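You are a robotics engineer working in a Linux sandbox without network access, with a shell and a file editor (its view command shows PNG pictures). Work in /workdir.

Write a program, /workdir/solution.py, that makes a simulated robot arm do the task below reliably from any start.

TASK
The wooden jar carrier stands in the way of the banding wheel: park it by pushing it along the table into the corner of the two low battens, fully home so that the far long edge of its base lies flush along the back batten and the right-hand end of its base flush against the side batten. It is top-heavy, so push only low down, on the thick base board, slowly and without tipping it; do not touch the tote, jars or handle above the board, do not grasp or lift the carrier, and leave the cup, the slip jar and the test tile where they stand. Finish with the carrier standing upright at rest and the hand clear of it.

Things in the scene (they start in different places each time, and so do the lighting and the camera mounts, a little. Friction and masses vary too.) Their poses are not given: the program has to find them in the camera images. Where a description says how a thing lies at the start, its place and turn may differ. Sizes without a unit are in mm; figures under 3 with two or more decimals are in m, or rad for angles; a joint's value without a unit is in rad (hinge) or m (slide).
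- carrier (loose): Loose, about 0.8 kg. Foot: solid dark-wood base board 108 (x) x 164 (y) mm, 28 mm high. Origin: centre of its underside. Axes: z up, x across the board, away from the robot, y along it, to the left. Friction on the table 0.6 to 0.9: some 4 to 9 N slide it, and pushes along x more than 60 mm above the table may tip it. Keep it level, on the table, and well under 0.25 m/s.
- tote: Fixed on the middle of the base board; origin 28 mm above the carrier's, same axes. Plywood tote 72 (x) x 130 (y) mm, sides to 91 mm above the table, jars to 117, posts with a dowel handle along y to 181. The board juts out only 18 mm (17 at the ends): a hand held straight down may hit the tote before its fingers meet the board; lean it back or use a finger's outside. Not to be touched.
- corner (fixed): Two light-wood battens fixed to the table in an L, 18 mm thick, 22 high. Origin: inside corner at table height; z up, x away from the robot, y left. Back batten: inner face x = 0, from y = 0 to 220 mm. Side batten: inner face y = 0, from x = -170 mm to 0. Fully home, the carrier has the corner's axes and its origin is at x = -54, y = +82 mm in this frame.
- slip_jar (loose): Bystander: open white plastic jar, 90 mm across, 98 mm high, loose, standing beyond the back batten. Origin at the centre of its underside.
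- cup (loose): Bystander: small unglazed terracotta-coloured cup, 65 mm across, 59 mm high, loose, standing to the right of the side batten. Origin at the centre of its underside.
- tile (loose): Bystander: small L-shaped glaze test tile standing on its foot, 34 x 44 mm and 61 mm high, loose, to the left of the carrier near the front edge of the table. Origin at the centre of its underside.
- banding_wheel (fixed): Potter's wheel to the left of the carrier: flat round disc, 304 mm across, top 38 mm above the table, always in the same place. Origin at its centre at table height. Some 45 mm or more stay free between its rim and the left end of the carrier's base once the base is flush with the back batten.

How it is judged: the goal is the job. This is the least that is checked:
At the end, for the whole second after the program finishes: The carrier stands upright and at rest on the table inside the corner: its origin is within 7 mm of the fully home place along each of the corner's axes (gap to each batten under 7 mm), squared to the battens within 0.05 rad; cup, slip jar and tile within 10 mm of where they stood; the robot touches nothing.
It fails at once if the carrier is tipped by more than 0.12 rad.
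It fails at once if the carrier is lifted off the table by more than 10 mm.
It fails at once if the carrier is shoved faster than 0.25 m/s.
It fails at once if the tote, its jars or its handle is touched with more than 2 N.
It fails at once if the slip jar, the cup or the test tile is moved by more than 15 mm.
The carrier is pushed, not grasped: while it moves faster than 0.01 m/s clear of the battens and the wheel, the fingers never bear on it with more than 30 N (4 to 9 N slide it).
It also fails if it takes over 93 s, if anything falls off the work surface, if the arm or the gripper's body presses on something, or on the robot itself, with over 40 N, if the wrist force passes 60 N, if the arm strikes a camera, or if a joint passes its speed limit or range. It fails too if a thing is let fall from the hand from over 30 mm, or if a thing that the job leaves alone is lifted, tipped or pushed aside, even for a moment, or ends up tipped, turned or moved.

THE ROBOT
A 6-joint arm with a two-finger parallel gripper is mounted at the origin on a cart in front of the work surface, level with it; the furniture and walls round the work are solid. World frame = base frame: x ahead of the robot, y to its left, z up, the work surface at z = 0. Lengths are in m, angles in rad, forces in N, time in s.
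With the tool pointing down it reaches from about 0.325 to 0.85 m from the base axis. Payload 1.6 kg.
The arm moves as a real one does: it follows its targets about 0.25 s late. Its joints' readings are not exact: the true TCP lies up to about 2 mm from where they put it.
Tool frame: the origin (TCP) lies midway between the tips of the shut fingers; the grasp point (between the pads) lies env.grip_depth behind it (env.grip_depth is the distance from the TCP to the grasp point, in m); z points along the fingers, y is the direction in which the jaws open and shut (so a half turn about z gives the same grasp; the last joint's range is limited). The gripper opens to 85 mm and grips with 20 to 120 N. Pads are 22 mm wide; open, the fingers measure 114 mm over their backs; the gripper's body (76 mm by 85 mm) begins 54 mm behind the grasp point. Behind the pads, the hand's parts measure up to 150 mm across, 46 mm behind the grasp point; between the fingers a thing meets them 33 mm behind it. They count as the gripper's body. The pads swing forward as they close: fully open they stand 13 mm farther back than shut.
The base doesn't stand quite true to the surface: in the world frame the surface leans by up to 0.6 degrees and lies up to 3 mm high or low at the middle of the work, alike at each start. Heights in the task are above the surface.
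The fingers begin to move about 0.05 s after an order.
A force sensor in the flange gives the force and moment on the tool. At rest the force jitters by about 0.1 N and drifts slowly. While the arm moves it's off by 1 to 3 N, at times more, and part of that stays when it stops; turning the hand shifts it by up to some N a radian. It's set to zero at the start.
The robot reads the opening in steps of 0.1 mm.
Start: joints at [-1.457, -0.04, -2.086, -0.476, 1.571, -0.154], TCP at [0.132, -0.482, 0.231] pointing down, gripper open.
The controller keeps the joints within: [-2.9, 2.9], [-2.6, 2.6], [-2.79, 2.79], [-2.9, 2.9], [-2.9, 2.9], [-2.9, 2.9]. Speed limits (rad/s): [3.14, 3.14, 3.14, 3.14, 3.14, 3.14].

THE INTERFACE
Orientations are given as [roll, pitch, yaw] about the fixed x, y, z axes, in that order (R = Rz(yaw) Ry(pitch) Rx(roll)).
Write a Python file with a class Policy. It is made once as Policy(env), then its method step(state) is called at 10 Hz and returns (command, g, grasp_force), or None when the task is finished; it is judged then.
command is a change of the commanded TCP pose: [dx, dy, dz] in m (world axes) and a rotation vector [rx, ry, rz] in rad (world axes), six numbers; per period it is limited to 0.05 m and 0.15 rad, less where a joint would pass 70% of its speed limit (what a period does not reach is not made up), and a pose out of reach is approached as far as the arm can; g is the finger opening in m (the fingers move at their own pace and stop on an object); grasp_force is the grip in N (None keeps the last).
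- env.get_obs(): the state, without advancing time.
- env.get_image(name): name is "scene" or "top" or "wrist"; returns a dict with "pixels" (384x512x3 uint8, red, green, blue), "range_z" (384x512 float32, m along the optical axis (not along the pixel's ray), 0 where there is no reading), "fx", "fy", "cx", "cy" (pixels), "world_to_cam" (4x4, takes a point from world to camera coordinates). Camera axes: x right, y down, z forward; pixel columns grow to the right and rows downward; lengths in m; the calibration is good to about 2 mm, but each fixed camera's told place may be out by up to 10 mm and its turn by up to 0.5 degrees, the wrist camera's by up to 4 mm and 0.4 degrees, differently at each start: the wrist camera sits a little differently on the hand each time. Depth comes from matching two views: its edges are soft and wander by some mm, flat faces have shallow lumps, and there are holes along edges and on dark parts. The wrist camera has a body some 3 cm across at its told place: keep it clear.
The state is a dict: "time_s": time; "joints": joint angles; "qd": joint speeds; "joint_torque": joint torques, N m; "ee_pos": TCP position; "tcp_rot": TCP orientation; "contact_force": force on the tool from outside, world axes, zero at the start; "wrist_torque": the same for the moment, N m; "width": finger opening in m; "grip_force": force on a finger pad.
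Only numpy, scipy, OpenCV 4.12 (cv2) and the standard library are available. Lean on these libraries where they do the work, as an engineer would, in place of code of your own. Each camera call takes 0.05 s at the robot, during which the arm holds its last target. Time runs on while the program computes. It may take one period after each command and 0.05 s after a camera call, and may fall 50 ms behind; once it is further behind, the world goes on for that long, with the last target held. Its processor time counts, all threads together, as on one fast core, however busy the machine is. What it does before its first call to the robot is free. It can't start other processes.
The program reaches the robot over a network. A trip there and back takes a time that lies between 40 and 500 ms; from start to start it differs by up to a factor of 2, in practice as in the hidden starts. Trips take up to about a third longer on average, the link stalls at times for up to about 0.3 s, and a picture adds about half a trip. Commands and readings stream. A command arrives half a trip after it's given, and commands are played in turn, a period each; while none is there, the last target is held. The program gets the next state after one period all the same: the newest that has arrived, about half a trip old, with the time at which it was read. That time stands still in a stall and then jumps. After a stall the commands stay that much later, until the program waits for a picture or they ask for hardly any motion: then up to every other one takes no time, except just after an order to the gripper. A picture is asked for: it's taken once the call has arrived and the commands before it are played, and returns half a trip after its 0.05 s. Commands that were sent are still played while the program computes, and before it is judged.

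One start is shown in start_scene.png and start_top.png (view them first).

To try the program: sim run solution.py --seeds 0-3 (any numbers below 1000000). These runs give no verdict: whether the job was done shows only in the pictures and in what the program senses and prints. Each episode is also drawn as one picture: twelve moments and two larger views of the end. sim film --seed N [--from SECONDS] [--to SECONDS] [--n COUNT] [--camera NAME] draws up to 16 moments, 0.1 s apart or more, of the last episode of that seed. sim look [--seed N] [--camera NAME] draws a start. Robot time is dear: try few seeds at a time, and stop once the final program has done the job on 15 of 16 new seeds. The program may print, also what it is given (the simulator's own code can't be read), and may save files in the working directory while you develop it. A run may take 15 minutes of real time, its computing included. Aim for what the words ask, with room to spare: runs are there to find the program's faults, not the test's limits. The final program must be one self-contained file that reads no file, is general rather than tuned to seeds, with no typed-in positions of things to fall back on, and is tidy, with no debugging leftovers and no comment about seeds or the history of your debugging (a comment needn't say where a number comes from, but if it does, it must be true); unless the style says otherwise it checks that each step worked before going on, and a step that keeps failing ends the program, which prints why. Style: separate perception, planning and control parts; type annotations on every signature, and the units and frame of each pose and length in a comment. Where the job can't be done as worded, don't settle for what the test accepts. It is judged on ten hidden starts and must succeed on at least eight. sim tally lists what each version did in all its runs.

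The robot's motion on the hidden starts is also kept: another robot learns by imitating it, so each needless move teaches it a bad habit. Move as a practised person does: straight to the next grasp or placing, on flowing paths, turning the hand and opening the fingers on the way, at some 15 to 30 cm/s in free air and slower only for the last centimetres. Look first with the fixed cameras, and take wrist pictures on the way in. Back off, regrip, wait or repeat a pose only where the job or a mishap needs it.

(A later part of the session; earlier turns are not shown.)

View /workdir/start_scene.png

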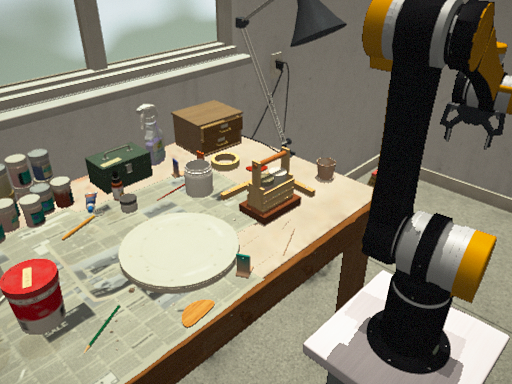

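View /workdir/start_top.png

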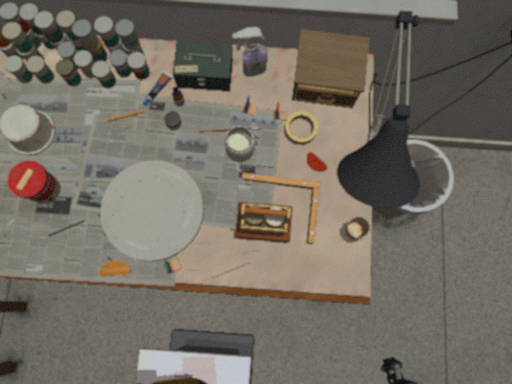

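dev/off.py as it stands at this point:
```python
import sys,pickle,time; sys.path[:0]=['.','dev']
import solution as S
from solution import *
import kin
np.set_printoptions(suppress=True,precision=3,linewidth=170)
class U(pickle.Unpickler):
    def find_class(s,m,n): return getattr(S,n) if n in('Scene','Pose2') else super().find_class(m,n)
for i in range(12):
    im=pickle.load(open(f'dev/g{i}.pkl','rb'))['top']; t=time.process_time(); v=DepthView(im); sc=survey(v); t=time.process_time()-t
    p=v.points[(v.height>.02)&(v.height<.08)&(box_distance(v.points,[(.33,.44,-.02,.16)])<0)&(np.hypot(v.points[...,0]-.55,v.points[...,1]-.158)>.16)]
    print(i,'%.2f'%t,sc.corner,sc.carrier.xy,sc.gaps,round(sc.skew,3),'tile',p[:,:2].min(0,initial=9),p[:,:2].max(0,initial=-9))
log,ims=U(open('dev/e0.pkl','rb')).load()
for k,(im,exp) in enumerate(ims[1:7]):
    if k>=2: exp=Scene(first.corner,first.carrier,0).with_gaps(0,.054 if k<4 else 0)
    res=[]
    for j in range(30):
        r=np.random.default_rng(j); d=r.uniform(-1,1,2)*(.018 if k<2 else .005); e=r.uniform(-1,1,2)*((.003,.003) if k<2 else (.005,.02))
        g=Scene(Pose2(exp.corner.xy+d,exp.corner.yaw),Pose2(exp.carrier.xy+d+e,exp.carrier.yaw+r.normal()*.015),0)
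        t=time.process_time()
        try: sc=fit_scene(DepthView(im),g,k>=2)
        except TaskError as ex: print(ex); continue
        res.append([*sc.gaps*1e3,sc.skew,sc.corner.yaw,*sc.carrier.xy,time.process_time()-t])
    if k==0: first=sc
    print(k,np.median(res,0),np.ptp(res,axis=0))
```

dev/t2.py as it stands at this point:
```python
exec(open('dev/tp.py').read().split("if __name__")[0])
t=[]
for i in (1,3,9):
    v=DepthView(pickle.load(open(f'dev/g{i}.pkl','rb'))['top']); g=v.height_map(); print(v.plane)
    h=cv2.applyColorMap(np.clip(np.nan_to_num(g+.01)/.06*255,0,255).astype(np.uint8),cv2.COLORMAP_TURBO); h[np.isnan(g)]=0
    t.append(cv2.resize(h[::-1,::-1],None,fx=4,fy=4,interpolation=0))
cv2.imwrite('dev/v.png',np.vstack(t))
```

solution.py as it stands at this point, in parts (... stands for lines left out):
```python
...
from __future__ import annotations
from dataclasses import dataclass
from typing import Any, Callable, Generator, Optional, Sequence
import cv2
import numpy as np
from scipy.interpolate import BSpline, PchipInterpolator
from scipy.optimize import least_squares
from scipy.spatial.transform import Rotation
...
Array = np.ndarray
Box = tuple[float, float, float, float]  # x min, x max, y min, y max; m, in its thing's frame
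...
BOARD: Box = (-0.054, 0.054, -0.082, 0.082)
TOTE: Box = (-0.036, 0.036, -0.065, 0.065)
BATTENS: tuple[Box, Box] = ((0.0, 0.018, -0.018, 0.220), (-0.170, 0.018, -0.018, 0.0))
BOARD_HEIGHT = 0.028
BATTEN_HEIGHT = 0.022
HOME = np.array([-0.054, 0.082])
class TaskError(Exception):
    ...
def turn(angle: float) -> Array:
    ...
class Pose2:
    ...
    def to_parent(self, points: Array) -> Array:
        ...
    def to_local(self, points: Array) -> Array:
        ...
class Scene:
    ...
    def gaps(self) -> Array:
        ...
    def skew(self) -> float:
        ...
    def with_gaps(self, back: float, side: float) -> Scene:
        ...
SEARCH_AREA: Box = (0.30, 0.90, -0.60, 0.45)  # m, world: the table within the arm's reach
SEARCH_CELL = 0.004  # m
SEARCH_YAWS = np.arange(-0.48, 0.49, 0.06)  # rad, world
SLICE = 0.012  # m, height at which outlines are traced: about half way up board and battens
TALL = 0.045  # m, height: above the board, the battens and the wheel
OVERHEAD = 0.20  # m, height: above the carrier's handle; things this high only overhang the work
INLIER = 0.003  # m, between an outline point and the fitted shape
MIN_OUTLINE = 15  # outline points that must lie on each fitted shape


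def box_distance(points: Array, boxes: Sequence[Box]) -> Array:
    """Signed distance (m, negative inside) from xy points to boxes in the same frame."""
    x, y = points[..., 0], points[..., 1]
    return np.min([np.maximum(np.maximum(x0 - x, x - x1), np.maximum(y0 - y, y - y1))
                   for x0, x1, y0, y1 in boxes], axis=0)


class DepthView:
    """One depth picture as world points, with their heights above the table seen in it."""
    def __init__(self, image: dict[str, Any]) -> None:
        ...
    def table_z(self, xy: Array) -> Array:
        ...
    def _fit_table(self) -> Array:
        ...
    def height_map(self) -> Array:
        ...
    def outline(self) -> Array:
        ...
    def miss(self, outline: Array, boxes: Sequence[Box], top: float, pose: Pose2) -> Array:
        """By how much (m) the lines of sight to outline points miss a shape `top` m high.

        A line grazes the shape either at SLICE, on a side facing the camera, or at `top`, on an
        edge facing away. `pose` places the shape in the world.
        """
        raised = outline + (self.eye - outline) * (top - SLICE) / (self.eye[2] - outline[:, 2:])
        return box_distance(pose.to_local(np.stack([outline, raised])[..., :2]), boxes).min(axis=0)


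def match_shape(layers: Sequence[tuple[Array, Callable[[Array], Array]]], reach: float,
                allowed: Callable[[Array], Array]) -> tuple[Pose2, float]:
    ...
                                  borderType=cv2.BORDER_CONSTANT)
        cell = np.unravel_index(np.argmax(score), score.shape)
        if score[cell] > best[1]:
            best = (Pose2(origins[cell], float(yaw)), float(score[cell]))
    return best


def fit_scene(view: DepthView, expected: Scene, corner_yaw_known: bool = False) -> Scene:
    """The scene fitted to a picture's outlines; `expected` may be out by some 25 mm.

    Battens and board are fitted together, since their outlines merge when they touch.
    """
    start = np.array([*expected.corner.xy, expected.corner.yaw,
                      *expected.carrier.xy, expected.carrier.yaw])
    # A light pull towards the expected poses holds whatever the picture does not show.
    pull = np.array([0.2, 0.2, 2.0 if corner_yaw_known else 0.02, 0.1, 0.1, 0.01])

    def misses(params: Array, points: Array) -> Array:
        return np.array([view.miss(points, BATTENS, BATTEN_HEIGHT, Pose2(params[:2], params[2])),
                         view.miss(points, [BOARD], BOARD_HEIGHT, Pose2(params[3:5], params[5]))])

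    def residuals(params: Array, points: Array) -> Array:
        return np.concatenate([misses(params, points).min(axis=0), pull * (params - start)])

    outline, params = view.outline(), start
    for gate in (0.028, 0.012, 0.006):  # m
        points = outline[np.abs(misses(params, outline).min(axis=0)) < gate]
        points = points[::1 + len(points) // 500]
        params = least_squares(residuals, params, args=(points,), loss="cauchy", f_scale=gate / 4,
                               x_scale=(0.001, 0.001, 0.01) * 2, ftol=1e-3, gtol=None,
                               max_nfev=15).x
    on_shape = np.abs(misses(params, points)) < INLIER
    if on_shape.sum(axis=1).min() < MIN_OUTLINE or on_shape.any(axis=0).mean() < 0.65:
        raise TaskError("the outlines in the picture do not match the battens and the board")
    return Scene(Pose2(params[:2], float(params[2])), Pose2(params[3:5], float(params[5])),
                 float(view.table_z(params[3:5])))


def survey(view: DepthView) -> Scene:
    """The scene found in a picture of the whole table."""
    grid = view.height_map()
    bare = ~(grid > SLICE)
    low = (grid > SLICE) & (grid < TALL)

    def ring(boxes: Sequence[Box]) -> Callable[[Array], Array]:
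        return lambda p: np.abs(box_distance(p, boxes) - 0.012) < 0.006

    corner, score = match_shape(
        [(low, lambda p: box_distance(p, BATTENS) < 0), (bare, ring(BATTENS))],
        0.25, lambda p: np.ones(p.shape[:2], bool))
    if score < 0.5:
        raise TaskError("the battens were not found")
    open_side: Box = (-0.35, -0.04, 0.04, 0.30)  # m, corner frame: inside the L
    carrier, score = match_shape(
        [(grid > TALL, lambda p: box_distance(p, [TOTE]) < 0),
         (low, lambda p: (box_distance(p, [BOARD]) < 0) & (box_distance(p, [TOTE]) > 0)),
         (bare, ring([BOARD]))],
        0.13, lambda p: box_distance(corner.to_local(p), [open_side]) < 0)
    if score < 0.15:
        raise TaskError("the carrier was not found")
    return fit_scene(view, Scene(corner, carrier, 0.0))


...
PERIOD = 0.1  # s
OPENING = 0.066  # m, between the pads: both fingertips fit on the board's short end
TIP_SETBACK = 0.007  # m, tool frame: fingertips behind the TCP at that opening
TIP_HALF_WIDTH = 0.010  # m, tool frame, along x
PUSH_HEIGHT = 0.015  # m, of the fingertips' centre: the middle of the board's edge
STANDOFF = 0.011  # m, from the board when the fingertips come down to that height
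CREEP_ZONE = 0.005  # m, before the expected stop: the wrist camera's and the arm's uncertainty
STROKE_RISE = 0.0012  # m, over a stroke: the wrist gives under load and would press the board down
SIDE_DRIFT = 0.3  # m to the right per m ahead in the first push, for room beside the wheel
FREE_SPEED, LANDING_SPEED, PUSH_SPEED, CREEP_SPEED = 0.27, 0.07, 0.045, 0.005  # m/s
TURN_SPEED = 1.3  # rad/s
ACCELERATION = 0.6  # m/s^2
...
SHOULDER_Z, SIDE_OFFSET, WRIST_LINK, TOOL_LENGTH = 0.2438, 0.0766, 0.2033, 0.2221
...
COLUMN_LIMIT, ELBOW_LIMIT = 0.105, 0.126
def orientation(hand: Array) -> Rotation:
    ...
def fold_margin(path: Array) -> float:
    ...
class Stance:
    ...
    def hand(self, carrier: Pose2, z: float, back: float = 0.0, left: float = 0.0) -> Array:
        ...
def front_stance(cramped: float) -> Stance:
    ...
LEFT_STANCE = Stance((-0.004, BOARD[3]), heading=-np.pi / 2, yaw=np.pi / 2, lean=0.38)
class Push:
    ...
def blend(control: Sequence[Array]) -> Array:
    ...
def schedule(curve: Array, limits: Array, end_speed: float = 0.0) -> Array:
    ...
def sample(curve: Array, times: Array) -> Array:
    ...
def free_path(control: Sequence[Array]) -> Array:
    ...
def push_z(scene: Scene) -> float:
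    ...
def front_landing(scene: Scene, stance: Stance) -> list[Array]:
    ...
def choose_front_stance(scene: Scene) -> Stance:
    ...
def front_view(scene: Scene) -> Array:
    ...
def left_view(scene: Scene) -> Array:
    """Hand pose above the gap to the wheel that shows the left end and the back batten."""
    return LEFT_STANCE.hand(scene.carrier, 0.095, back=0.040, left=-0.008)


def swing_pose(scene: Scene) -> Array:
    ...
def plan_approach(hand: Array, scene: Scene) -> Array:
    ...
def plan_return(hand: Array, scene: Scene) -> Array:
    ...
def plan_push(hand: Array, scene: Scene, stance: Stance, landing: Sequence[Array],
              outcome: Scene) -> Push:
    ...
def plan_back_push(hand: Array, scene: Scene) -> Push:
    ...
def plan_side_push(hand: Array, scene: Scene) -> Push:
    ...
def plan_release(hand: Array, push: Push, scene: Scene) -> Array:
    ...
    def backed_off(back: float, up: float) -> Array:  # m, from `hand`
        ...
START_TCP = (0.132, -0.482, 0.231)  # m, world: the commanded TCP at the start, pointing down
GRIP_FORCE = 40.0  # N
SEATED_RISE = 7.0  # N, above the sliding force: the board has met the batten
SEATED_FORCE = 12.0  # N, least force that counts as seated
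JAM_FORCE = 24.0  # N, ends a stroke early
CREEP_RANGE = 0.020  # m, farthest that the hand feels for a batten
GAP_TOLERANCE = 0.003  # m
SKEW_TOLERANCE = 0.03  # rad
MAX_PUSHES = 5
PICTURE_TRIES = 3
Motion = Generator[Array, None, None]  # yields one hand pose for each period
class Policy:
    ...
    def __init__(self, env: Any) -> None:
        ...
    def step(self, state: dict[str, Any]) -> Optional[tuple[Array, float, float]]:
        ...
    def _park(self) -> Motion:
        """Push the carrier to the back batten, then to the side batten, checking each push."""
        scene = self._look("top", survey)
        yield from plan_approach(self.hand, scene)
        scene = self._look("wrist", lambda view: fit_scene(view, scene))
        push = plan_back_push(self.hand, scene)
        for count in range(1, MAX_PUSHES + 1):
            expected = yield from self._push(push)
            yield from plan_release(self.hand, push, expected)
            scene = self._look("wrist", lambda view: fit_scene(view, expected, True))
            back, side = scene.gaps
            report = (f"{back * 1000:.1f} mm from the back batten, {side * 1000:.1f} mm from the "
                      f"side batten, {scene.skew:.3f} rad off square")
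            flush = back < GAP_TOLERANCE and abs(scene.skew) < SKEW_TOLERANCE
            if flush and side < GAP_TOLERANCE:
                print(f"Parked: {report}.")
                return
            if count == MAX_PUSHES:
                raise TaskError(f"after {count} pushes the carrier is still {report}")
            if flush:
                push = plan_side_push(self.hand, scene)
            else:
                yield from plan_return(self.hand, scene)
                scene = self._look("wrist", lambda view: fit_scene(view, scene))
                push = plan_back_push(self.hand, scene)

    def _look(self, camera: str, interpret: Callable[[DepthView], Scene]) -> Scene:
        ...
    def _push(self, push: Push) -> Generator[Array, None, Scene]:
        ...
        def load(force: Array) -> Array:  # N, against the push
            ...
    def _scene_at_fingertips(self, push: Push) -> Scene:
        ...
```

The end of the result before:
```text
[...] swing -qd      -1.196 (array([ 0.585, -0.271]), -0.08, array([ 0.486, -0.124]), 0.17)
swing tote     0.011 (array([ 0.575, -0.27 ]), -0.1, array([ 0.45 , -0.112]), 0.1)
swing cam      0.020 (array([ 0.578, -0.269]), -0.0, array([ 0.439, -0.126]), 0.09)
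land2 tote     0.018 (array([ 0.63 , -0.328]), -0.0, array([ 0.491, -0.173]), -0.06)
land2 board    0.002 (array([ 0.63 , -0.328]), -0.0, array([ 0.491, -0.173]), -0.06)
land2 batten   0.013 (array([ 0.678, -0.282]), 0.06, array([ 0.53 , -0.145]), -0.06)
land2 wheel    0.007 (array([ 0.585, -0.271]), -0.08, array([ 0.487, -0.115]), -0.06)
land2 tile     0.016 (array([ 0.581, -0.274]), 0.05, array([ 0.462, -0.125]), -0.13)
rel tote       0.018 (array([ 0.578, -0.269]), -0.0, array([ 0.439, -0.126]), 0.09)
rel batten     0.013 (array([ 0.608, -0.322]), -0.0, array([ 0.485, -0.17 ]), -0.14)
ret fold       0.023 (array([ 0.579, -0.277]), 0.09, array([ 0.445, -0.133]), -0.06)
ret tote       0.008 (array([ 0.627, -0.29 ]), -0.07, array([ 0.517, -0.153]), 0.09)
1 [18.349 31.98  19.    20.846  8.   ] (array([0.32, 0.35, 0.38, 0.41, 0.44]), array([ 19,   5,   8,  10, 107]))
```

```bash
cd /workdir; python3 - <<'E'
s=open('solution.py').read()
a=s.index('def fit_scene('); b=s.index('def survey(')
s=s[:a]+'''def best_shift(misses: Callable[[Array], Array], doubt: float) -> Array:
    """The world xy shift, up to `doubt` m each way, with which most outline points are met.

    `misses` maps n shifts (m), shaped (n, 1, 2), to the miss (m) of each point at each shift.
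    """
    steps = np.arange(-doubt, doubt + INLIER / 2, INLIER)
    shifts = np.stack(np.meshgrid(steps, steps), axis=-1).reshape(-1, 1, 2)
    met = np.exp(-(misses(shifts) / INLIER) ** 2).mean(axis=1)
    # The shorter shift wins where the picture cannot tell.
    return shifts[np.argmax(met - np.linalg.norm(shifts[:, 0], axis=1)), 0]


def fit_scene(view: DepthView, expected: Scene, doubt: float, slip: float) -> Scene:
    """The scene fitted to a picture's outlines.

    `expected` may be out by `doubt` m as a whole, and its carrier by `slip` m more. Battens and
    board are fitted together, since their outlines merge when they touch.
    """
    def misses(params: Array, points: Array, corner_shift: Array = np.zeros((1, 1, 2)),
               carrier_shift: Array = np.zeros((1, 1, 2))) -> tuple[Array, Array]:
        corner = Pose2(params[:2] + corner_shift, params[2])
        carrier = Pose2(params[3:5] + carrier_shift, params[5])
        return (view.miss(points, BATTENS, BATTEN_HEIGHT, corner),
                view.miss(points, [BOARD], BOARD_HEIGHT, carrier))

    def nearby(params: Array, gate: float, count: int) -> Array:
        points = outline[np.abs(np.minimum(*misses(params, outline))[0]) < gate]
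        if len(points) < 2 * MIN_OUTLINE:
            raise TaskError("the battens and the board are not where they should be")
        return points[::1 + len(points) // count]

    def residuals(params: Array, points: Array) -> Array:
        damped = INLIER * np.tanh(np.minimum(*misses(params, points))[0] / INLIER)
        return np.concatenate([damped, PULL * (params - start)])

    outline = view.outline()
    start = np.array([*expected.corner.xy, expected.corner.yaw,
                      *expected.carrier.xy, expected.carrier.yaw])  # m and rad, world
    points = nearby(start, doubt + slip, 200)
    shift = best_shift(lambda s: np.minimum(*misses(start, points, s, s)), doubt)
    start += (*shift, 0.0, *shift, 0.0)
    start[3:5] += best_shift(lambda s: np.minimum(*misses(start, points, carrier_shift=s)), slip)
    params = start
    for gate in (3 * INLIER, 2 * INLIER):
        points = nearby(params, gate, 500)
        params = least_squares(residuals, params, args=(points,), x_scale=(0.001, 0.001, 0.01) * 2,
                               ftol=1e-4, gtol=None, max_nfev=20).x
    on_shape = np.abs(np.vstack(misses(params, points))) < INLIER
    if on_shape.sum(axis=1).min() < MIN_OUTLINE or on_shape.any(axis=0).mean() < 0.65:
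        raise TaskError("the outlines in the picture do not match the battens and the board")
    return Scene(Pose2(params[:2], float(params[2])), Pose2(params[3:5], float(params[5])),
                 float(view.table_z(params[3:5])))


'''+s[b:]
s=s.replace('''edge facing away. `pose` places the shape in the world.''','''edge facing away. `pose` places the shape in the world; its xy is shaped (n, 1, 2), for n
        places at once.''')
s=s.replace('''        return box_distance(pose.to_local(np.stack([outline, raised])[..., :2]), boxes).min(axis=0)''','''        return np.minimum(box_distance(pose.to_local(outline[:, :2]), boxes),
                          box_distance(pose.to_local(raised[:, :2]), boxes))''')
s=s.replace('''MIN_OUTLINE = 15  # outline points that must lie on each fitted shape
''','''MIN_OUTLINE = 15  # outline points that must lie on each fitted shape
NEAR, FAR = 0.006, 0.027  # m, how far a well and a roughly known position may be out
# Weights that hold what a picture does not show at its expected value: x, y, yaw of the corner,
# then of the carrier.
PULL = np.array([0.3, 0.3, 0.25, 0.2, 0.2, 0.02])
''')
s=s.replace("fit_scene(view, Scene(corner, carrier, 0.0))","fit_scene(view, Scene(corner, carrier, 0.0), NEAR, NEAR)")
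s=s.replace("fit_scene(view, scene))\n        push","fit_scene(view, scene, FAR, NEAR))\n        push")
s=s.replace("fit_scene(view, expected, True)","fit_scene(view, expected, NEAR, FAR)").replace("fit_scene(view, scene))","fit_scene(view, scene, NEAR, NEAR))")
s=s.replace("back=0.040, left=-0.008","back=0.040, left=-0.026")
open('solution.py','w').write(s)
E
sed -i 's/g,k>=2)/g,*((NEAR,FAR) if k>=2 else (FAR,NEAR)))/' dev/off.py; OMP_NUM_THREADS=1 python3 dev/off.py | cut -c1-130
cat > dev/wrap.py <<'E'

import pickle as _pk
_P = Policy
class Policy(_P):
    def __init__(s, env):
        s.log=[]; s.ims=[]; s.marks=[]
        class E:
            def get_image(_, n):
                im=env.get_image(n); s.ims.append([n,im,None,len(s.log)]); return im
        super().__init__(E()); s.real=env
    def _look(s,c,f):
        r=super()._look(c,f); s.ims[-1][2]=r; return r
    def _push(s,p):
        a=len(s.log); r=yield from super()._push(p); s.marks.append((a,len(s.log),p)); return r
    def step(s, st):
        r=super().step(st); s.log.append((st,s.hand))
        if r is None:
            import os
            n='%.0f_%.0f'%tuple(abs(s.ims[0][1]['world_to_cam'][:2,3])*1e4); print('log',n)
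            _pk.dump((s.log,s.ims,s.marks),open(f'/workdir/dev/r{n}.pkl','wb'))
        return r
E
cat > dev/an.py <<'E'
import sys,pickle,glob,os; sys.path[:0]=['.']
import solution as S
from solution import *
np.set_printoptions(suppress=True,precision=1,linewidth=200)
class U(pickle.Unpickler):
    def find_class(s,m,n): return getattr(S,n) if n in('Scene','Pose2','Push','Stance') else super().find_class(m,n)
def draw(im,sc,k=1):
    view=DepthView(im); img=cv2.resize(im['pixels'][...,::-1],None,fx=k,fy=k)
    def pr(xy,h):
        p=np.column_stack([xy,view.table_z(xy)+h,np.ones(len(xy))])@im['world_to_cam'].T
        return (np.column_stack([p[:,0]/p[:,2]*im['fx']+im['cx'],p[:,1]/p[:,2]*im['fy']+im['cy']])+.5)*k-.5
    if sc:
      for pose,boxes,h,c in [(sc.corner,BATTENS,.022,(255,0,0)),(sc.carrier,[BOARD],.028,(0,255,0))]:
        for x0,x1,y0,y1 in boxes: cv2.polylines(img,[np.rint(pr(pose.to_parent(np.array([[x0,y0],[x1,y0],[x1,y1],[x0,y1]])),h)).astype(np.int32)],True,c,1)
    return img
if __name__=='__main__':
  rows=[]
  for f in sorted(glob.glob('dev/r*.pkl'),key=os.path.getmtime)[-int(sys.argv[1]):]:
    log,ims,marks=U(open(f,'rb')).load(); print('==',f,'T %.1f'%log[-1][0]['time_s'],'q3 %.2f'%max(abs(s['joints'][2]) for s,_ in log))
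    for n,im,sc,i in ims:
        if sc: print('  ',n,sc.carrier.xy*1e3,'gaps',sc.gaps*1e3,'skew %.3f cyaw %.3f tz %.1f'%(sc.skew,sc.corner.yaw,sc.table_z*1e3))
    for a,b,p in marks:
        F=np.array([s['contact_force'] for s,_ in log[a:b+8]]); X=np.array([s['ee_pos'] for s,_ in log[a:b+8]]); d=p.direction
        F=F-np.median(F[:p.landing+1][-5:],0); L=-F[:,:2]@d; lat=F[:,:2]@[-d[1],d[0]]; n=len(p.path)
        goal=p.stance.hand(p.outcome.carrier,0)
        print('   push lean %.2f creep n %d  stop-goal %.1f  slide L,lat,z'%(p.stance.lean,b-a-n,((X[b-a,:2]-goal[:2])@d)*1e3),np.median(np.c_[L,lat,F[:,2]][n-5:n+3],0),'max|F| stroke %.1f peak %.1f'%(np.linalg.norm(F[p.landing:n+4],axis=1).max(),np.linalg.norm(F,axis=1).max()))
        if len(sys.argv)>2:
            for k in range(p.landing,len(F)): print('      %.2f'%log[a+k][0]['time_s'],'%6.1f %6.1f z %.1f'%((log[a+k][1][:2]-goal[:2])@d*1e3,(X[k,:2]-goal[:2])@d*1e3,X[k,2]*1e3),np.array([L[k],lat[k],F[k,2]]))
    w=[draw(im,sc) for n,im,sc,i in ims if n=='wrist']; rows.append(np.hstack((w[:2]+w[-1:]+[w[0]*0]*3)[:3]))
  cv2.imwrite('dev/v.png',np.vstack(rows[-4:]))
E
cat solution.py dev/wrap.py > dev/x.py; sim run dev/x.py --seeds 0-2; python3 dev/an.py 3; python3 dev/an.py 1 v | tail -n +2; python3 dev/an.py 3 >/dev/null
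```

View /workdir/dev/v.png

```text
0 0.21 Pose2(xy=array([ 0.636, -0.306]), yaw=0.022941501871873587) [ 0.493 -0.171] [0.086 0.056] -0.161 tile [0.356 0.093] [0.391 
1 0.21 Pose2(xy=array([ 0.604, -0.27 ]), yaw=-0.025120836215289676) [ 0.498 -0.115] [0.056 0.07 ] 0.057 tile [0.389 0.086] [0.406 
2 0.21 Pose2(xy=array([ 0.652, -0.3  ]), yaw=0.09411929665561453) [ 0.511 -0.166] [0.074 0.064] -0.143 tile [0.385 0.096] [0.401 0
3 0.22 Pose2(xy=array([ 0.607, -0.322]), yaw=0.09936098385703605) [ 0.46  -0.196] [0.08  0.058] -0.051 tile [0.352 0.065] [0.386 0
4 0.21 Pose2(xy=array([ 0.603, -0.287]), yaw=-0.014259608201870928) [ 0.48 -0.13] [0.072 0.073] -0.099 tile [0.342 0.069] [0.373 0
5 0.20 Pose2(xy=array([ 0.624, -0.355]), yaw=-0.018871329026107504) [ 0.519 -0.21 ] [0.053 0.061] -0.086 tile [0.344 0.081] [0.378
6 0.21 Pose2(xy=array([ 0.625, -0.324]), yaw=-0.03472093039987562) [ 0.488 -0.182] [0.087 0.055] -0.2 tile [0.348 0.11 ] [0.38  0.
7 0.20 Pose2(xy=array([ 0.606, -0.311]), yaw=-0.0009493202755365044) [ 0.478 -0.157] [0.075 0.072] 0.007 tile [0.374 0.054] [0.406
8 0.20 Pose2(xy=array([ 0.66 , -0.327]), yaw=-0.07105612410047754) [ 0.541 -0.187] [0.075 0.049] 0.166 tile [0.358 0.077] [0.391 0
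9 0.21 Pose2(xy=array([ 0.571, -0.288]), yaw=-0.10840019688414065) [ 0.449 -0.12 ] [0.085 0.072] -0.126 tile [0.33  0.082] [0.409 
10 0.22 Pose2(xy=array([ 0.676, -0.281]), yaw=0.030978270272204206) [ 0.55  -0.135] [0.067 0.068] 0.189 tile [0.359 0.112] [0.394 
11 0.22 Pose2(xy=array([ 0.615, -0.285]), yaw=0.047303934151212416) [ 0.494 -0.154] [0.06  0.055] -0.046 tile [0.355 0.108] [0.389
0 [55.141 71.305  0.058 -0.006  0.491 -0.114  0.023] [0.015 0.008 0.    0.    0.    0.    0.006]
1 [55.432 70.432  0.059 -0.007  0.491 -0.114  0.022] [0.024 0.008 0.    0.    0.    0.    0.003]
2 [-2.03  60.444 -0.002 -0.013  0.551 -0.129  0.02 ] [0.234 5.715 0.009 0.008 0.    0.    0.01 ]
3 [-1.151 61.17  -0.013 -0.007  0.55  -0.129  0.019] [0.267 6.654 0.002 0.002 0.    0.    0.011]
4 [ 0.446 -0.175  0.005 -0.021  0.548 -0.189  0.022] [0.044 0.154 0.001 0.    0.    0.    0.006]
5 [ 0.36   0.082  0.004 -0.022  0.548 -0.189  0.021] [ 0.068 15.057  0.002  0.001  0.     0.     0.008]
seed 0: ran (17.12 s, 0.17 s of it while the program computed)
  peaks (forces smoothed over 0.04 s; joint_speed as a share of its limit): {'wrist_N': 29.04, 'joint_speed': 0.37}
  printed:
    Parked: -1.8 mm from the back batten, -0.3 mm from the side batten, -0.000 rad off square.
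    log 1251_5838
seed 1: ran (17.57 s, 0.18 s of it while the program computed)
  peaks (forces smoothed over 0.04 s; joint_speed as a share of its limit): {'wrist_N': 42.82, 'joint_speed': 0.33}
  printed:
    Parked: -1.9 mm from the back batten, -0.1 mm from the side batten, 0.001 rad off square.
    log 1308_5488
seed 2: ran (17.13 s, 0.17 s of it while the program computed)
  peaks (forces smoothed over 0.04 s; joint_speed as a share of its limit): {'wrist_N': 33.25, 'joint_speed': 0.34}
  printed:
    Parked: -2.1 mm from the back batten, -0.7 mm from the side batten, 0.012 rad off square.
    log 1230_5732
seed 0 drawn, picture: /workdir/pics/film_16_0.png
seed 1 drawn, picture: /workdir/pics/film_16_1.png
seed 2 drawn, picture: /workdir/pics/film_16_2.png
3 run
== dev/r1230_5732.pkl T 15.3 q3 2.59
   top [ 510.7 -165.9] gaps [74.2 64.5] skew -0.143 cyaw 0.094 tz 1.5
   wrist [ 500.8 -165.7] gaps [74.1 63.6] skew -0.164 cyaw 0.091 tz -3.1
   wrist [ 580.5 -181.1] gaps [-1.3 45. ] skew 0.005 cyaw 0.082 tz 0.9
   wrist [ 584.2 -226.1] gaps [-2.1 -0.7] skew 0.012 cyaw 0.070 tz 1.0
   push lean 0.44 creep n 25  stop-goal 4.6  slide L,lat,z [ 2.9  1.3 -2.5] max|F| stroke 5.2 peak 32.8
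   push lean 0.38 creep n 14  stop-goal -2.6  slide L,lat,z [ 6.4 -3.   3.2] max|F| stroke 9.4 peak 24.5
== dev/r1308_5488.pkl T 15.6 q3 2.62
   top [ 459.8 -195.9] gaps [80.2 57.8] skew -0.051 cyaw 0.099 tz -6.1
   wrist [ 465.  -204.1] gaps [79.9 55.6] skew -0.042 cyaw 0.102 tz -0.9
   wrist [ 547.2 -222.3] gaps [-0.9 35.6] skew -0.001 cyaw 0.095 tz 0.8
   wrist [ 550.6 -258. ] gaps [-1.9 -0.1] skew 0.001 cyaw 0.095 tz 1.4
   push lean 0.44 creep n 25  stop-goal 4.2  slide L,lat,z [ 2.3  1.2 -1.5] max|F| stroke 5.2 peak 43.9
   push lean 0.38 creep n 18  stop-goal -0.5  slide L,lat,z [ 5.4 -0.6  2.1] max|F| stroke 8.6 peak 27.9
== dev/r1251_5838.pkl T 15.4 q3 2.66
   top [ 498.1 -115.5] gaps [55.6 70. ] skew 0.057 cyaw -0.025 tz 3.7
   wrist [ 489.6 -113.2] gaps [56.4 72.2] skew 0.055 cyaw -0.011 tz -0.1
   wrist [ 550.3 -129.7] gaps [-1.4 59.7] skew -0.006 cyaw -0.012 tz 1.4
   wrist [ 549.3 -189.3] gaps [-1.8 -0.3] skew -0.000 cyaw -0.017 tz 1.8
   push lean 0.44 creep n 26  stop-goal 5.3  slide L,lat,z [ 2.   1.1 -1. ] max|F| stroke 8.2 peak 29.9
   push lean 0.38 creep n 17  stop-goal -1.3  slide L,lat,z [ 3.4 -0.1 -1.6] max|F| stroke 9.1 peak 21.0
   top [ 498.1 -115.5] gaps [55.6 70. ] skew 0.057 cyaw -0.025 tz 3.7
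   wrist [ 489.6 -113.2] gaps [56.4 72.2] skew 0.055 cyaw -0.011 tz -0.1
   wrist [ 550.3 -129.7] gaps [-1.4 59.7] skew -0.006 cyaw -0.012 tz 1.4
   wrist [ 549.3 -189.3] gaps [-1.8 -0.3] skew -0.000 cyaw -0.017 tz 1.8
   push lean 0.44 creep n 26  stop-goal 5.3  slide L,lat,z [ 2.   1.1 -1. ] max|F| stroke 8.2 peak 29.9
      3.94  -68.0  -72.5 z 30.4 [0.5 0.8 0. ]
      4.04  -63.3  -72.3 z 25.3 [-0.   0.4  1.4]
      4.14  -58.9  -72.4 z 20.7 [-0.1 -0.4  0.9]
      4.23  -54.6  -71.9 z 17.0 [-0.6 -1.   1.3]
      4.34  -50.4  -70.3 z 13.3 [ 0.7 -0.1  0.2]
      4.42  -46.1  -68.1 z 11.3 [-0.   0.6  0.9]
      4.53  -41.8  -64.2 z 10.5 [-0.1  0.5  1. ]
      4.64  -37.6  -60.5 z 8.8 [-0.1 -0.2  0.7]
      4.74  -33.3  -56.4 z 8.6 [ 0.1 -0.1  0.8]
      4.84  -29.1  -52.2 z 8.9 [-0.   0.5  1.2]
      4.94  -24.8  -49.1 z 8.7 [6.6 2.7 3.9]
      5.04  -20.5  -44.5 z 8.9 [2.7 0.9 1.6]
      5.13  -16.3  -40.3 z 9.0 [ 3.3  1.  -0.3]
      5.24  -12.1  -35.5 z 9.1 [ 1.9  1.2 -0.9]
      5.31   -7.9  -32.5 z 9.2 [ 1.4  1.2 -1.9]
      5.43   -5.0  -27.0 z 9.5 [ 2.   0.8 -1.2]
      5.53   -4.5  -22.7 z 9.6 [ 1.8  1.  -1. ]
      5.64   -4.0  -18.1 z 9.7 [ 2.5  1.6 -1.1]
      5.74   -3.5  -13.8 z 9.8 [ 1.4  1.5 -0.1]
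      5.84   -3.0  -10.0 z 9.9 [ 1.   1.3 -1. ]
      5.94   -2.5   -7.2 z 10.0 [ 1.4  1.  -1.3]
      6.04   -2.0   -5.6 z 10.0 [ 1.9  1.5 -0.8]
      6.12   -1.5   -4.7 z 10.0 [ 2.1  1.8 -1.5]
      6.22   -1.0   -3.8 z 10.0 [ 2.   0.8 -1.5]
      6.33   -0.5   -3.1 z 10.1 [ 1.8  1.3 -1.1]
      6.44   -0.0   -2.5 z 10.1 [ 2.   1.5 -1. ]
      6.54    0.5   -2.0 z 10.1 [ 2.2  1.2 -0.7]
      6.64    1.0   -1.5 z 10.1 [ 2.   1.2 -0.6]
      6.74    1.5   -1.0 z 10.1 [ 2.3  1.8 -0.9]
      6.84    2.0   -0.5 z 10.1 [ 2.5  1.6 -1.4]
      6.93    2.5   -0.1 z 10.1 [ 2.2  1.8 -0.6]
      7.04    3.0    0.5 z 10.1 [ 2.4  1.5 -1. ]
      7.12    3.5    0.9 z 10.1 [ 2.7  0.9 -0.7]
      7.24    4.0    1.5 z 10.1 [ 1.5  1.3 -1.3]
      7.34    4.5    2.1 z 10.1 [ 1.9  0.1 -1. ]
      7.41    5.0    2.4 z 10.1 [ 2.3  0.2 -0.7]
      7.53    5.5    3.0 z 10.1 [ 1.5  0.5 -0.8]
      7.64    6.0    3.6 z 10.1 [ 1.4  0.8 -0.8]
      7.73    6.5    4.0 z 10.1 [ 1.6  1.1 -0.7]
      7.82    7.0    4.5 z 10.1 [ 1.6  1.  -0.7]
      7.92    7.5    5.0 z 10.1 [3.1 1.2 0.1]
      8.03    8.0    5.2 z 10.0 [8.  1.4 2.6]
      8.14    5.0    5.3 z 9.9 [12.7  2.3  5.9]
      8.24   -3.7    5.4 z 9.9 [17.7  2.6  8.7]
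      8.32  -15.4    5.5 z 9.8 [21.7  2.4 11.1]
      8.44  -25.2    5.5 z 9.8 [26.5  3.6 13.5]
      8.53  -32.3    5.5 z 9.8 [25.7  3.5 13.5]
      8.64  -37.5    4.3 z 10.9 [-0.7  0.1  1.1]
      8.74  -40.3   -1.8 z 14.3 [-1.4  0.7  0.3]
      8.82  -40.5   -8.9 z 20.9 [-0.6  0.7 -1.5]
   push lean 0.38 creep n 17  stop-goal -1.3  slide L,lat,z [ 3.4 -0.1 -1.6] max|F| stroke 9.1 peak 21.0
      11.19  -69.3  -84.9 z 58.6 [ 0.8 -0.7 -0.5]
      11.29  -64.9  -79.9 z 45.7 [-0.4 -0.6 -0.4]
      11.39  -60.5  -76.3 z 34.7 [-0.1  0.4 -0.3]
      11.49  -56.2  -74.1 z 25.7 [ 0.5 -0.2 -1.1]
      11.59  -51.8  -72.0 z 18.6 [ 0.7 -0.   0.5]
      11.69  -47.4  -69.4 z 14.0 [-0.3  0.1  0.3]
      11.79  -43.0  -66.2 z 11.7 [ 0.3  0.6 -1. ]
      11.88  -38.7  -62.8 z 10.9 [-0.2  0.3 -0.5]
      11.98  -34.3  -60.0 z 10.6 [ 7.6 -4.2  2.7]
      12.08  -29.9  -55.9 z 10.5 [ 6.1 -3.5  1.9]
      12.18  -25.5  -51.9 z 10.5 [ 5.5 -3.8  0.4]
      12.29  -21.2  -46.7 z 10.5 [ 5.6 -3.4  0.4]
      12.39  -16.8  -42.2 z 10.6 [ 4.8 -3.1 -0.5]
      12.46  -12.4  -39.2 z 10.6 [ 4.7 -2.7 -0.5]
      12.59   -8.0  -32.7 z 10.7 [ 3.6 -0.1 -2.2]
      12.69   -5.0  -27.8 z 10.7 [ 2.8  0.  -2.1]
      12.78   -4.5  -23.5 z 10.7 [ 3.2  0.5 -1.6]
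      12.89   -4.0  -18.6 z 10.7 [ 2.4  0.1 -1.8]
      12.98   -3.5  -14.6 z 10.7 [ 2.5  0.5 -1.6]
      13.08   -3.0  -10.5 z 10.7 [ 3.1  1.  -0.9]
      13.19   -2.5   -7.4 z 10.7 [ 3.   0.5 -1.3]
      13.29   -2.0   -5.7 z 10.6 [ 2.3 -0.  -1.7]
      13.39   -1.5   -4.6 z 10.6 [ 2.8  0.2 -0.9]
      13.47   -1.0   -4.0 z 10.6 [ 3.2 -0.7 -1.1]
      13.57   -0.5   -3.4 z 10.6 [ 3.4 -0.6 -0.9]
      13.68    0.0   -2.8 z 10.6 [ 3.2  0.4 -0.7]
      13.79    0.5   -2.2 z 10.6 [ 3.2  0.3 -0.6]
      13.89    1.0   -1.7 z 10.6 [ 4.1  0.5 -0.2]
      13.97    1.5   -1.6 z 10.5 [ 5.9 -1.1  1.5]
      14.09    2.0   -1.5 z 10.5 [ 7.8 -0.8  1.6]
      14.18    2.5   -1.4 z 10.5 [ 9.  -0.4  2.4]
      14.29    3.0   -1.4 z 10.5 [10.8 -0.4  2.4]
      14.38    3.5   -1.3 z 10.5 [11.8 -0.9  3.5]
      14.48    1.1   -1.3 z 10.5 [13.5 -1.8  4.4]
      14.59   -5.5   -1.2 z 10.4 [15.6 -3.2  5.4]
      14.68  -13.4   -1.2 z 10.4 [17.  -4.2  6.5]
      14.77  -20.9   -1.1 z 10.4 [18.7 -5.3  7.9]
      14.88  -27.9   -1.1 z 10.4 [18.6 -5.9  7.7]
      14.99  -33.2   -1.5 z 10.6 [ 5.1  2.1 -1.7]
      15.06  -37.0   -2.1 z 12.5 [ 0.2 -0.  -0.6]
      15.19  -39.2   -8.3 z 22.4 [ 0.5  1.4 -0.2]
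```

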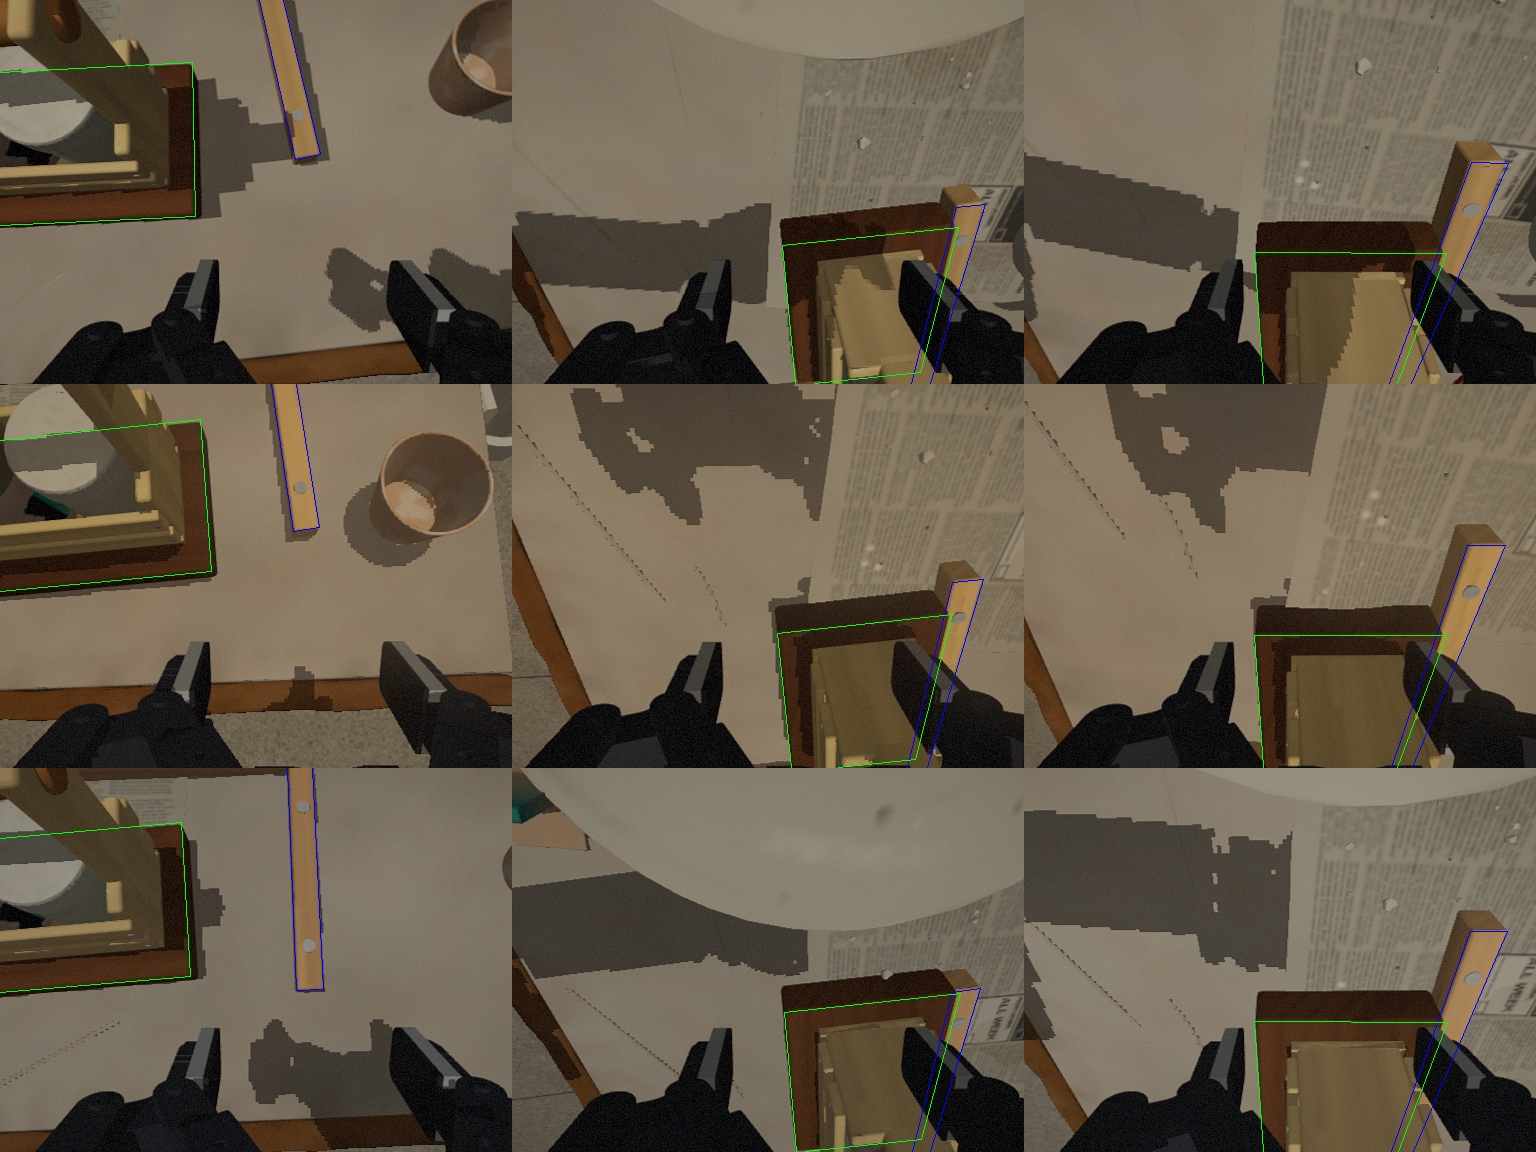

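```bash
cd /workdir; python3 dev/an.py 2 v | sed -n 28,52p; cat > dev/cal.py <<'E'
exec(open('dev/an.py').read().split("if __name__")[0])
M=np.eye(4); M[:3,:3]=(Rotation.from_euler('y',-.2776)*Rotation.from_euler('z',np.pi/2)).as_matrix(); M[:3,3]=(.0686,-.0181,-.1428)
def est(im,w,sb):
    z=cv2.medianBlur(im['range_z'],3); v,u=np.nonzero((z>0)&(z<.17)); z=z[v,u]
    p=np.stack([(u-im['cx'])/im['fx']*z,(v-im['cy'])/im['fy']*z,z],-1)@M[:3,:3].T+M[:3,3]
    out=[]
    for sg in(1,-1):
        f=p[(abs(sg*p[:,1]-w/2-.004)<.012)&(abs(p[:,0])<.02)&(abs(p[:,2]+sb+.012)<.022)]
        x=np.percentile(f[abs(f[:,2]+sb+.018)<.008,0],85); e=f[abs(f[:,0]-x)<.002]
        out.append([x,np.median(e[:,1]),np.percentile(e[:,2],97)+sb,len(e)/1e3])
    return np.r_[np.mean(out,0),out[0][2]-out[1][2]]*1e3
r=[]
for i in range(12):
    r.append(est(pickle.load(open(f'dev/g{i}.pkl','rb'))['wrist'],.085,.013)); print(i,r[-1])
print(np.mean(r,0),np.std(r,0))
for f in sorted(glob.glob('dev/r*.pkl'),key=os.path.getmtime):
    log,ims,marks=U(open(f,'rb')).load(); print(f,[est(im,.066,.007) for n,im,_,_ in ims if n=='wrist'])
E
python3 dev/cal.py
```

```text
      6.12   -4.5  -27.5 z 9.4 [ 2.4  1.5 -1.6]
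      6.21   -4.0  -24.0 z 9.4 [ 2.9  1.5 -0.8]
      6.35   -3.5  -18.0 z 9.5 [ 3.1  0.7 -2. ]
      6.44   -3.0  -14.1 z 9.5 [ 1.9  1.6 -1.1]
      6.48   -2.5  -12.4 z 9.6 [ 1.5  0.7 -1.8]
      6.62   -2.0   -7.8 z 9.7 [ 1.7  1.3 -0.8]
      6.74   -1.5   -5.7 z 9.7 [ 2.4  0.7 -0.8]
      6.83   -1.0   -4.7 z 9.7 [ 2.4  1.4 -0.8]
      6.95   -0.5   -3.8 z 9.7 [ 2.1  1.4 -1.3]
      7.02    0.0   -3.3 z 9.7 [ 1.5  0.7 -1. ]
      7.14    0.5   -2.6 z 9.8 [ 2.4  0.3 -1.2]
      7.22    1.0   -2.1 z 9.8 [ 2.5 -0.  -1.4]
      7.33    1.5   -1.6 z 9.9 [ 2.9  0.4 -1.2]
      7.44    2.0   -1.0 z 9.9 [ 3.3  0.3 -1.2]
      7.53    2.5   -0.5 z 10.0 [ 3.2  0.6 -1.6]
      7.63    3.0    0.0 z 10.0 [ 2.4  0.6 -1.4]
      7.74    3.5    0.6 z 10.1 [ 2.1  0.1 -0.7]
      7.82    4.0    1.0 z 10.1 [ 2.4  0.2 -0.4]
      7.92    4.5    1.5 z 10.2 [ 2.6 -0.1 -1.3]
      8.04    5.0    2.1 z 10.2 [ 2.4 -0.4 -0.8]
      8.14    5.5    2.7 z 10.3 [ 2.   0.4 -0.6]
      8.24    6.0    3.1 z 10.2 [ 2.9  0.6 -0.2]
      8.34    6.5    3.6 z 10.2 [ 2.6 -0.2  0.7]
      8.43    7.0    3.9 z 10.1 [6.8 1.  2.9]
      8.53    7.5    4.1 z 10.0 [11.4  2.7  6.3]
0 [  10.6   -0.7   -7.3 1004.5    0.3]
1 [   8.1    0.5   -7.6 1083.5    0.4]
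2 [   7.2   -0.5   -5.3 1123.5   -1.1]
3 [   8.8   -3.7   -6.3 1106.5    0.5]
4 [  11.1   -1.2   -2.5 1170.     1. ]
5 [  10.4    0.2   -9.4 1038.     1. ]
6 [  12.9    0.    -4.2 1081.     0.6]
7 [  10.4   -2.2   -7.1 1058.5   -0.1]
8 [   7.7   -3.4   -3.2 1228.     1. ]
9 [   7.2    0.    -4.8 1156.5    1. ]
10 [  10.1    0.6   -6.5 1064.     1.8]
11 [   9.2   -2.6   -7.  1066.    -0.4]
[   9.5   -1.1   -5.9 1098.3    0.5] [ 1.7  1.5  1.9 59.7  0.7]
dev/r1230_5732.pkl [array([  7.3,  -0.5,  -4.2, 971.5,  -0.6]), array([  7.3,  -0.5,  -4. , 997. ,  -0.5]), array([  7.3,  -0.6,  -5.1, 979. ,   0.1])]
dev/r1308_5488.pkl [array([  8.9,  -3.8,  -5.4, 910.5,  -0.2]), array([  8.9,  -3.7,  -6.6, 943. ,   1.4]), array([  8.9,  -3.7,  -6.4, 879. ,   1. ])]
dev/r1251_5838.pkl [array([  8.1,   0.4,  -6.6, 882.5,  -0.4]), array([  8.2,   0.3,  -7. , 941.5,   1.6]), array([  8.1,   0.4,  -6.7, 919. ,   0.4])]
```

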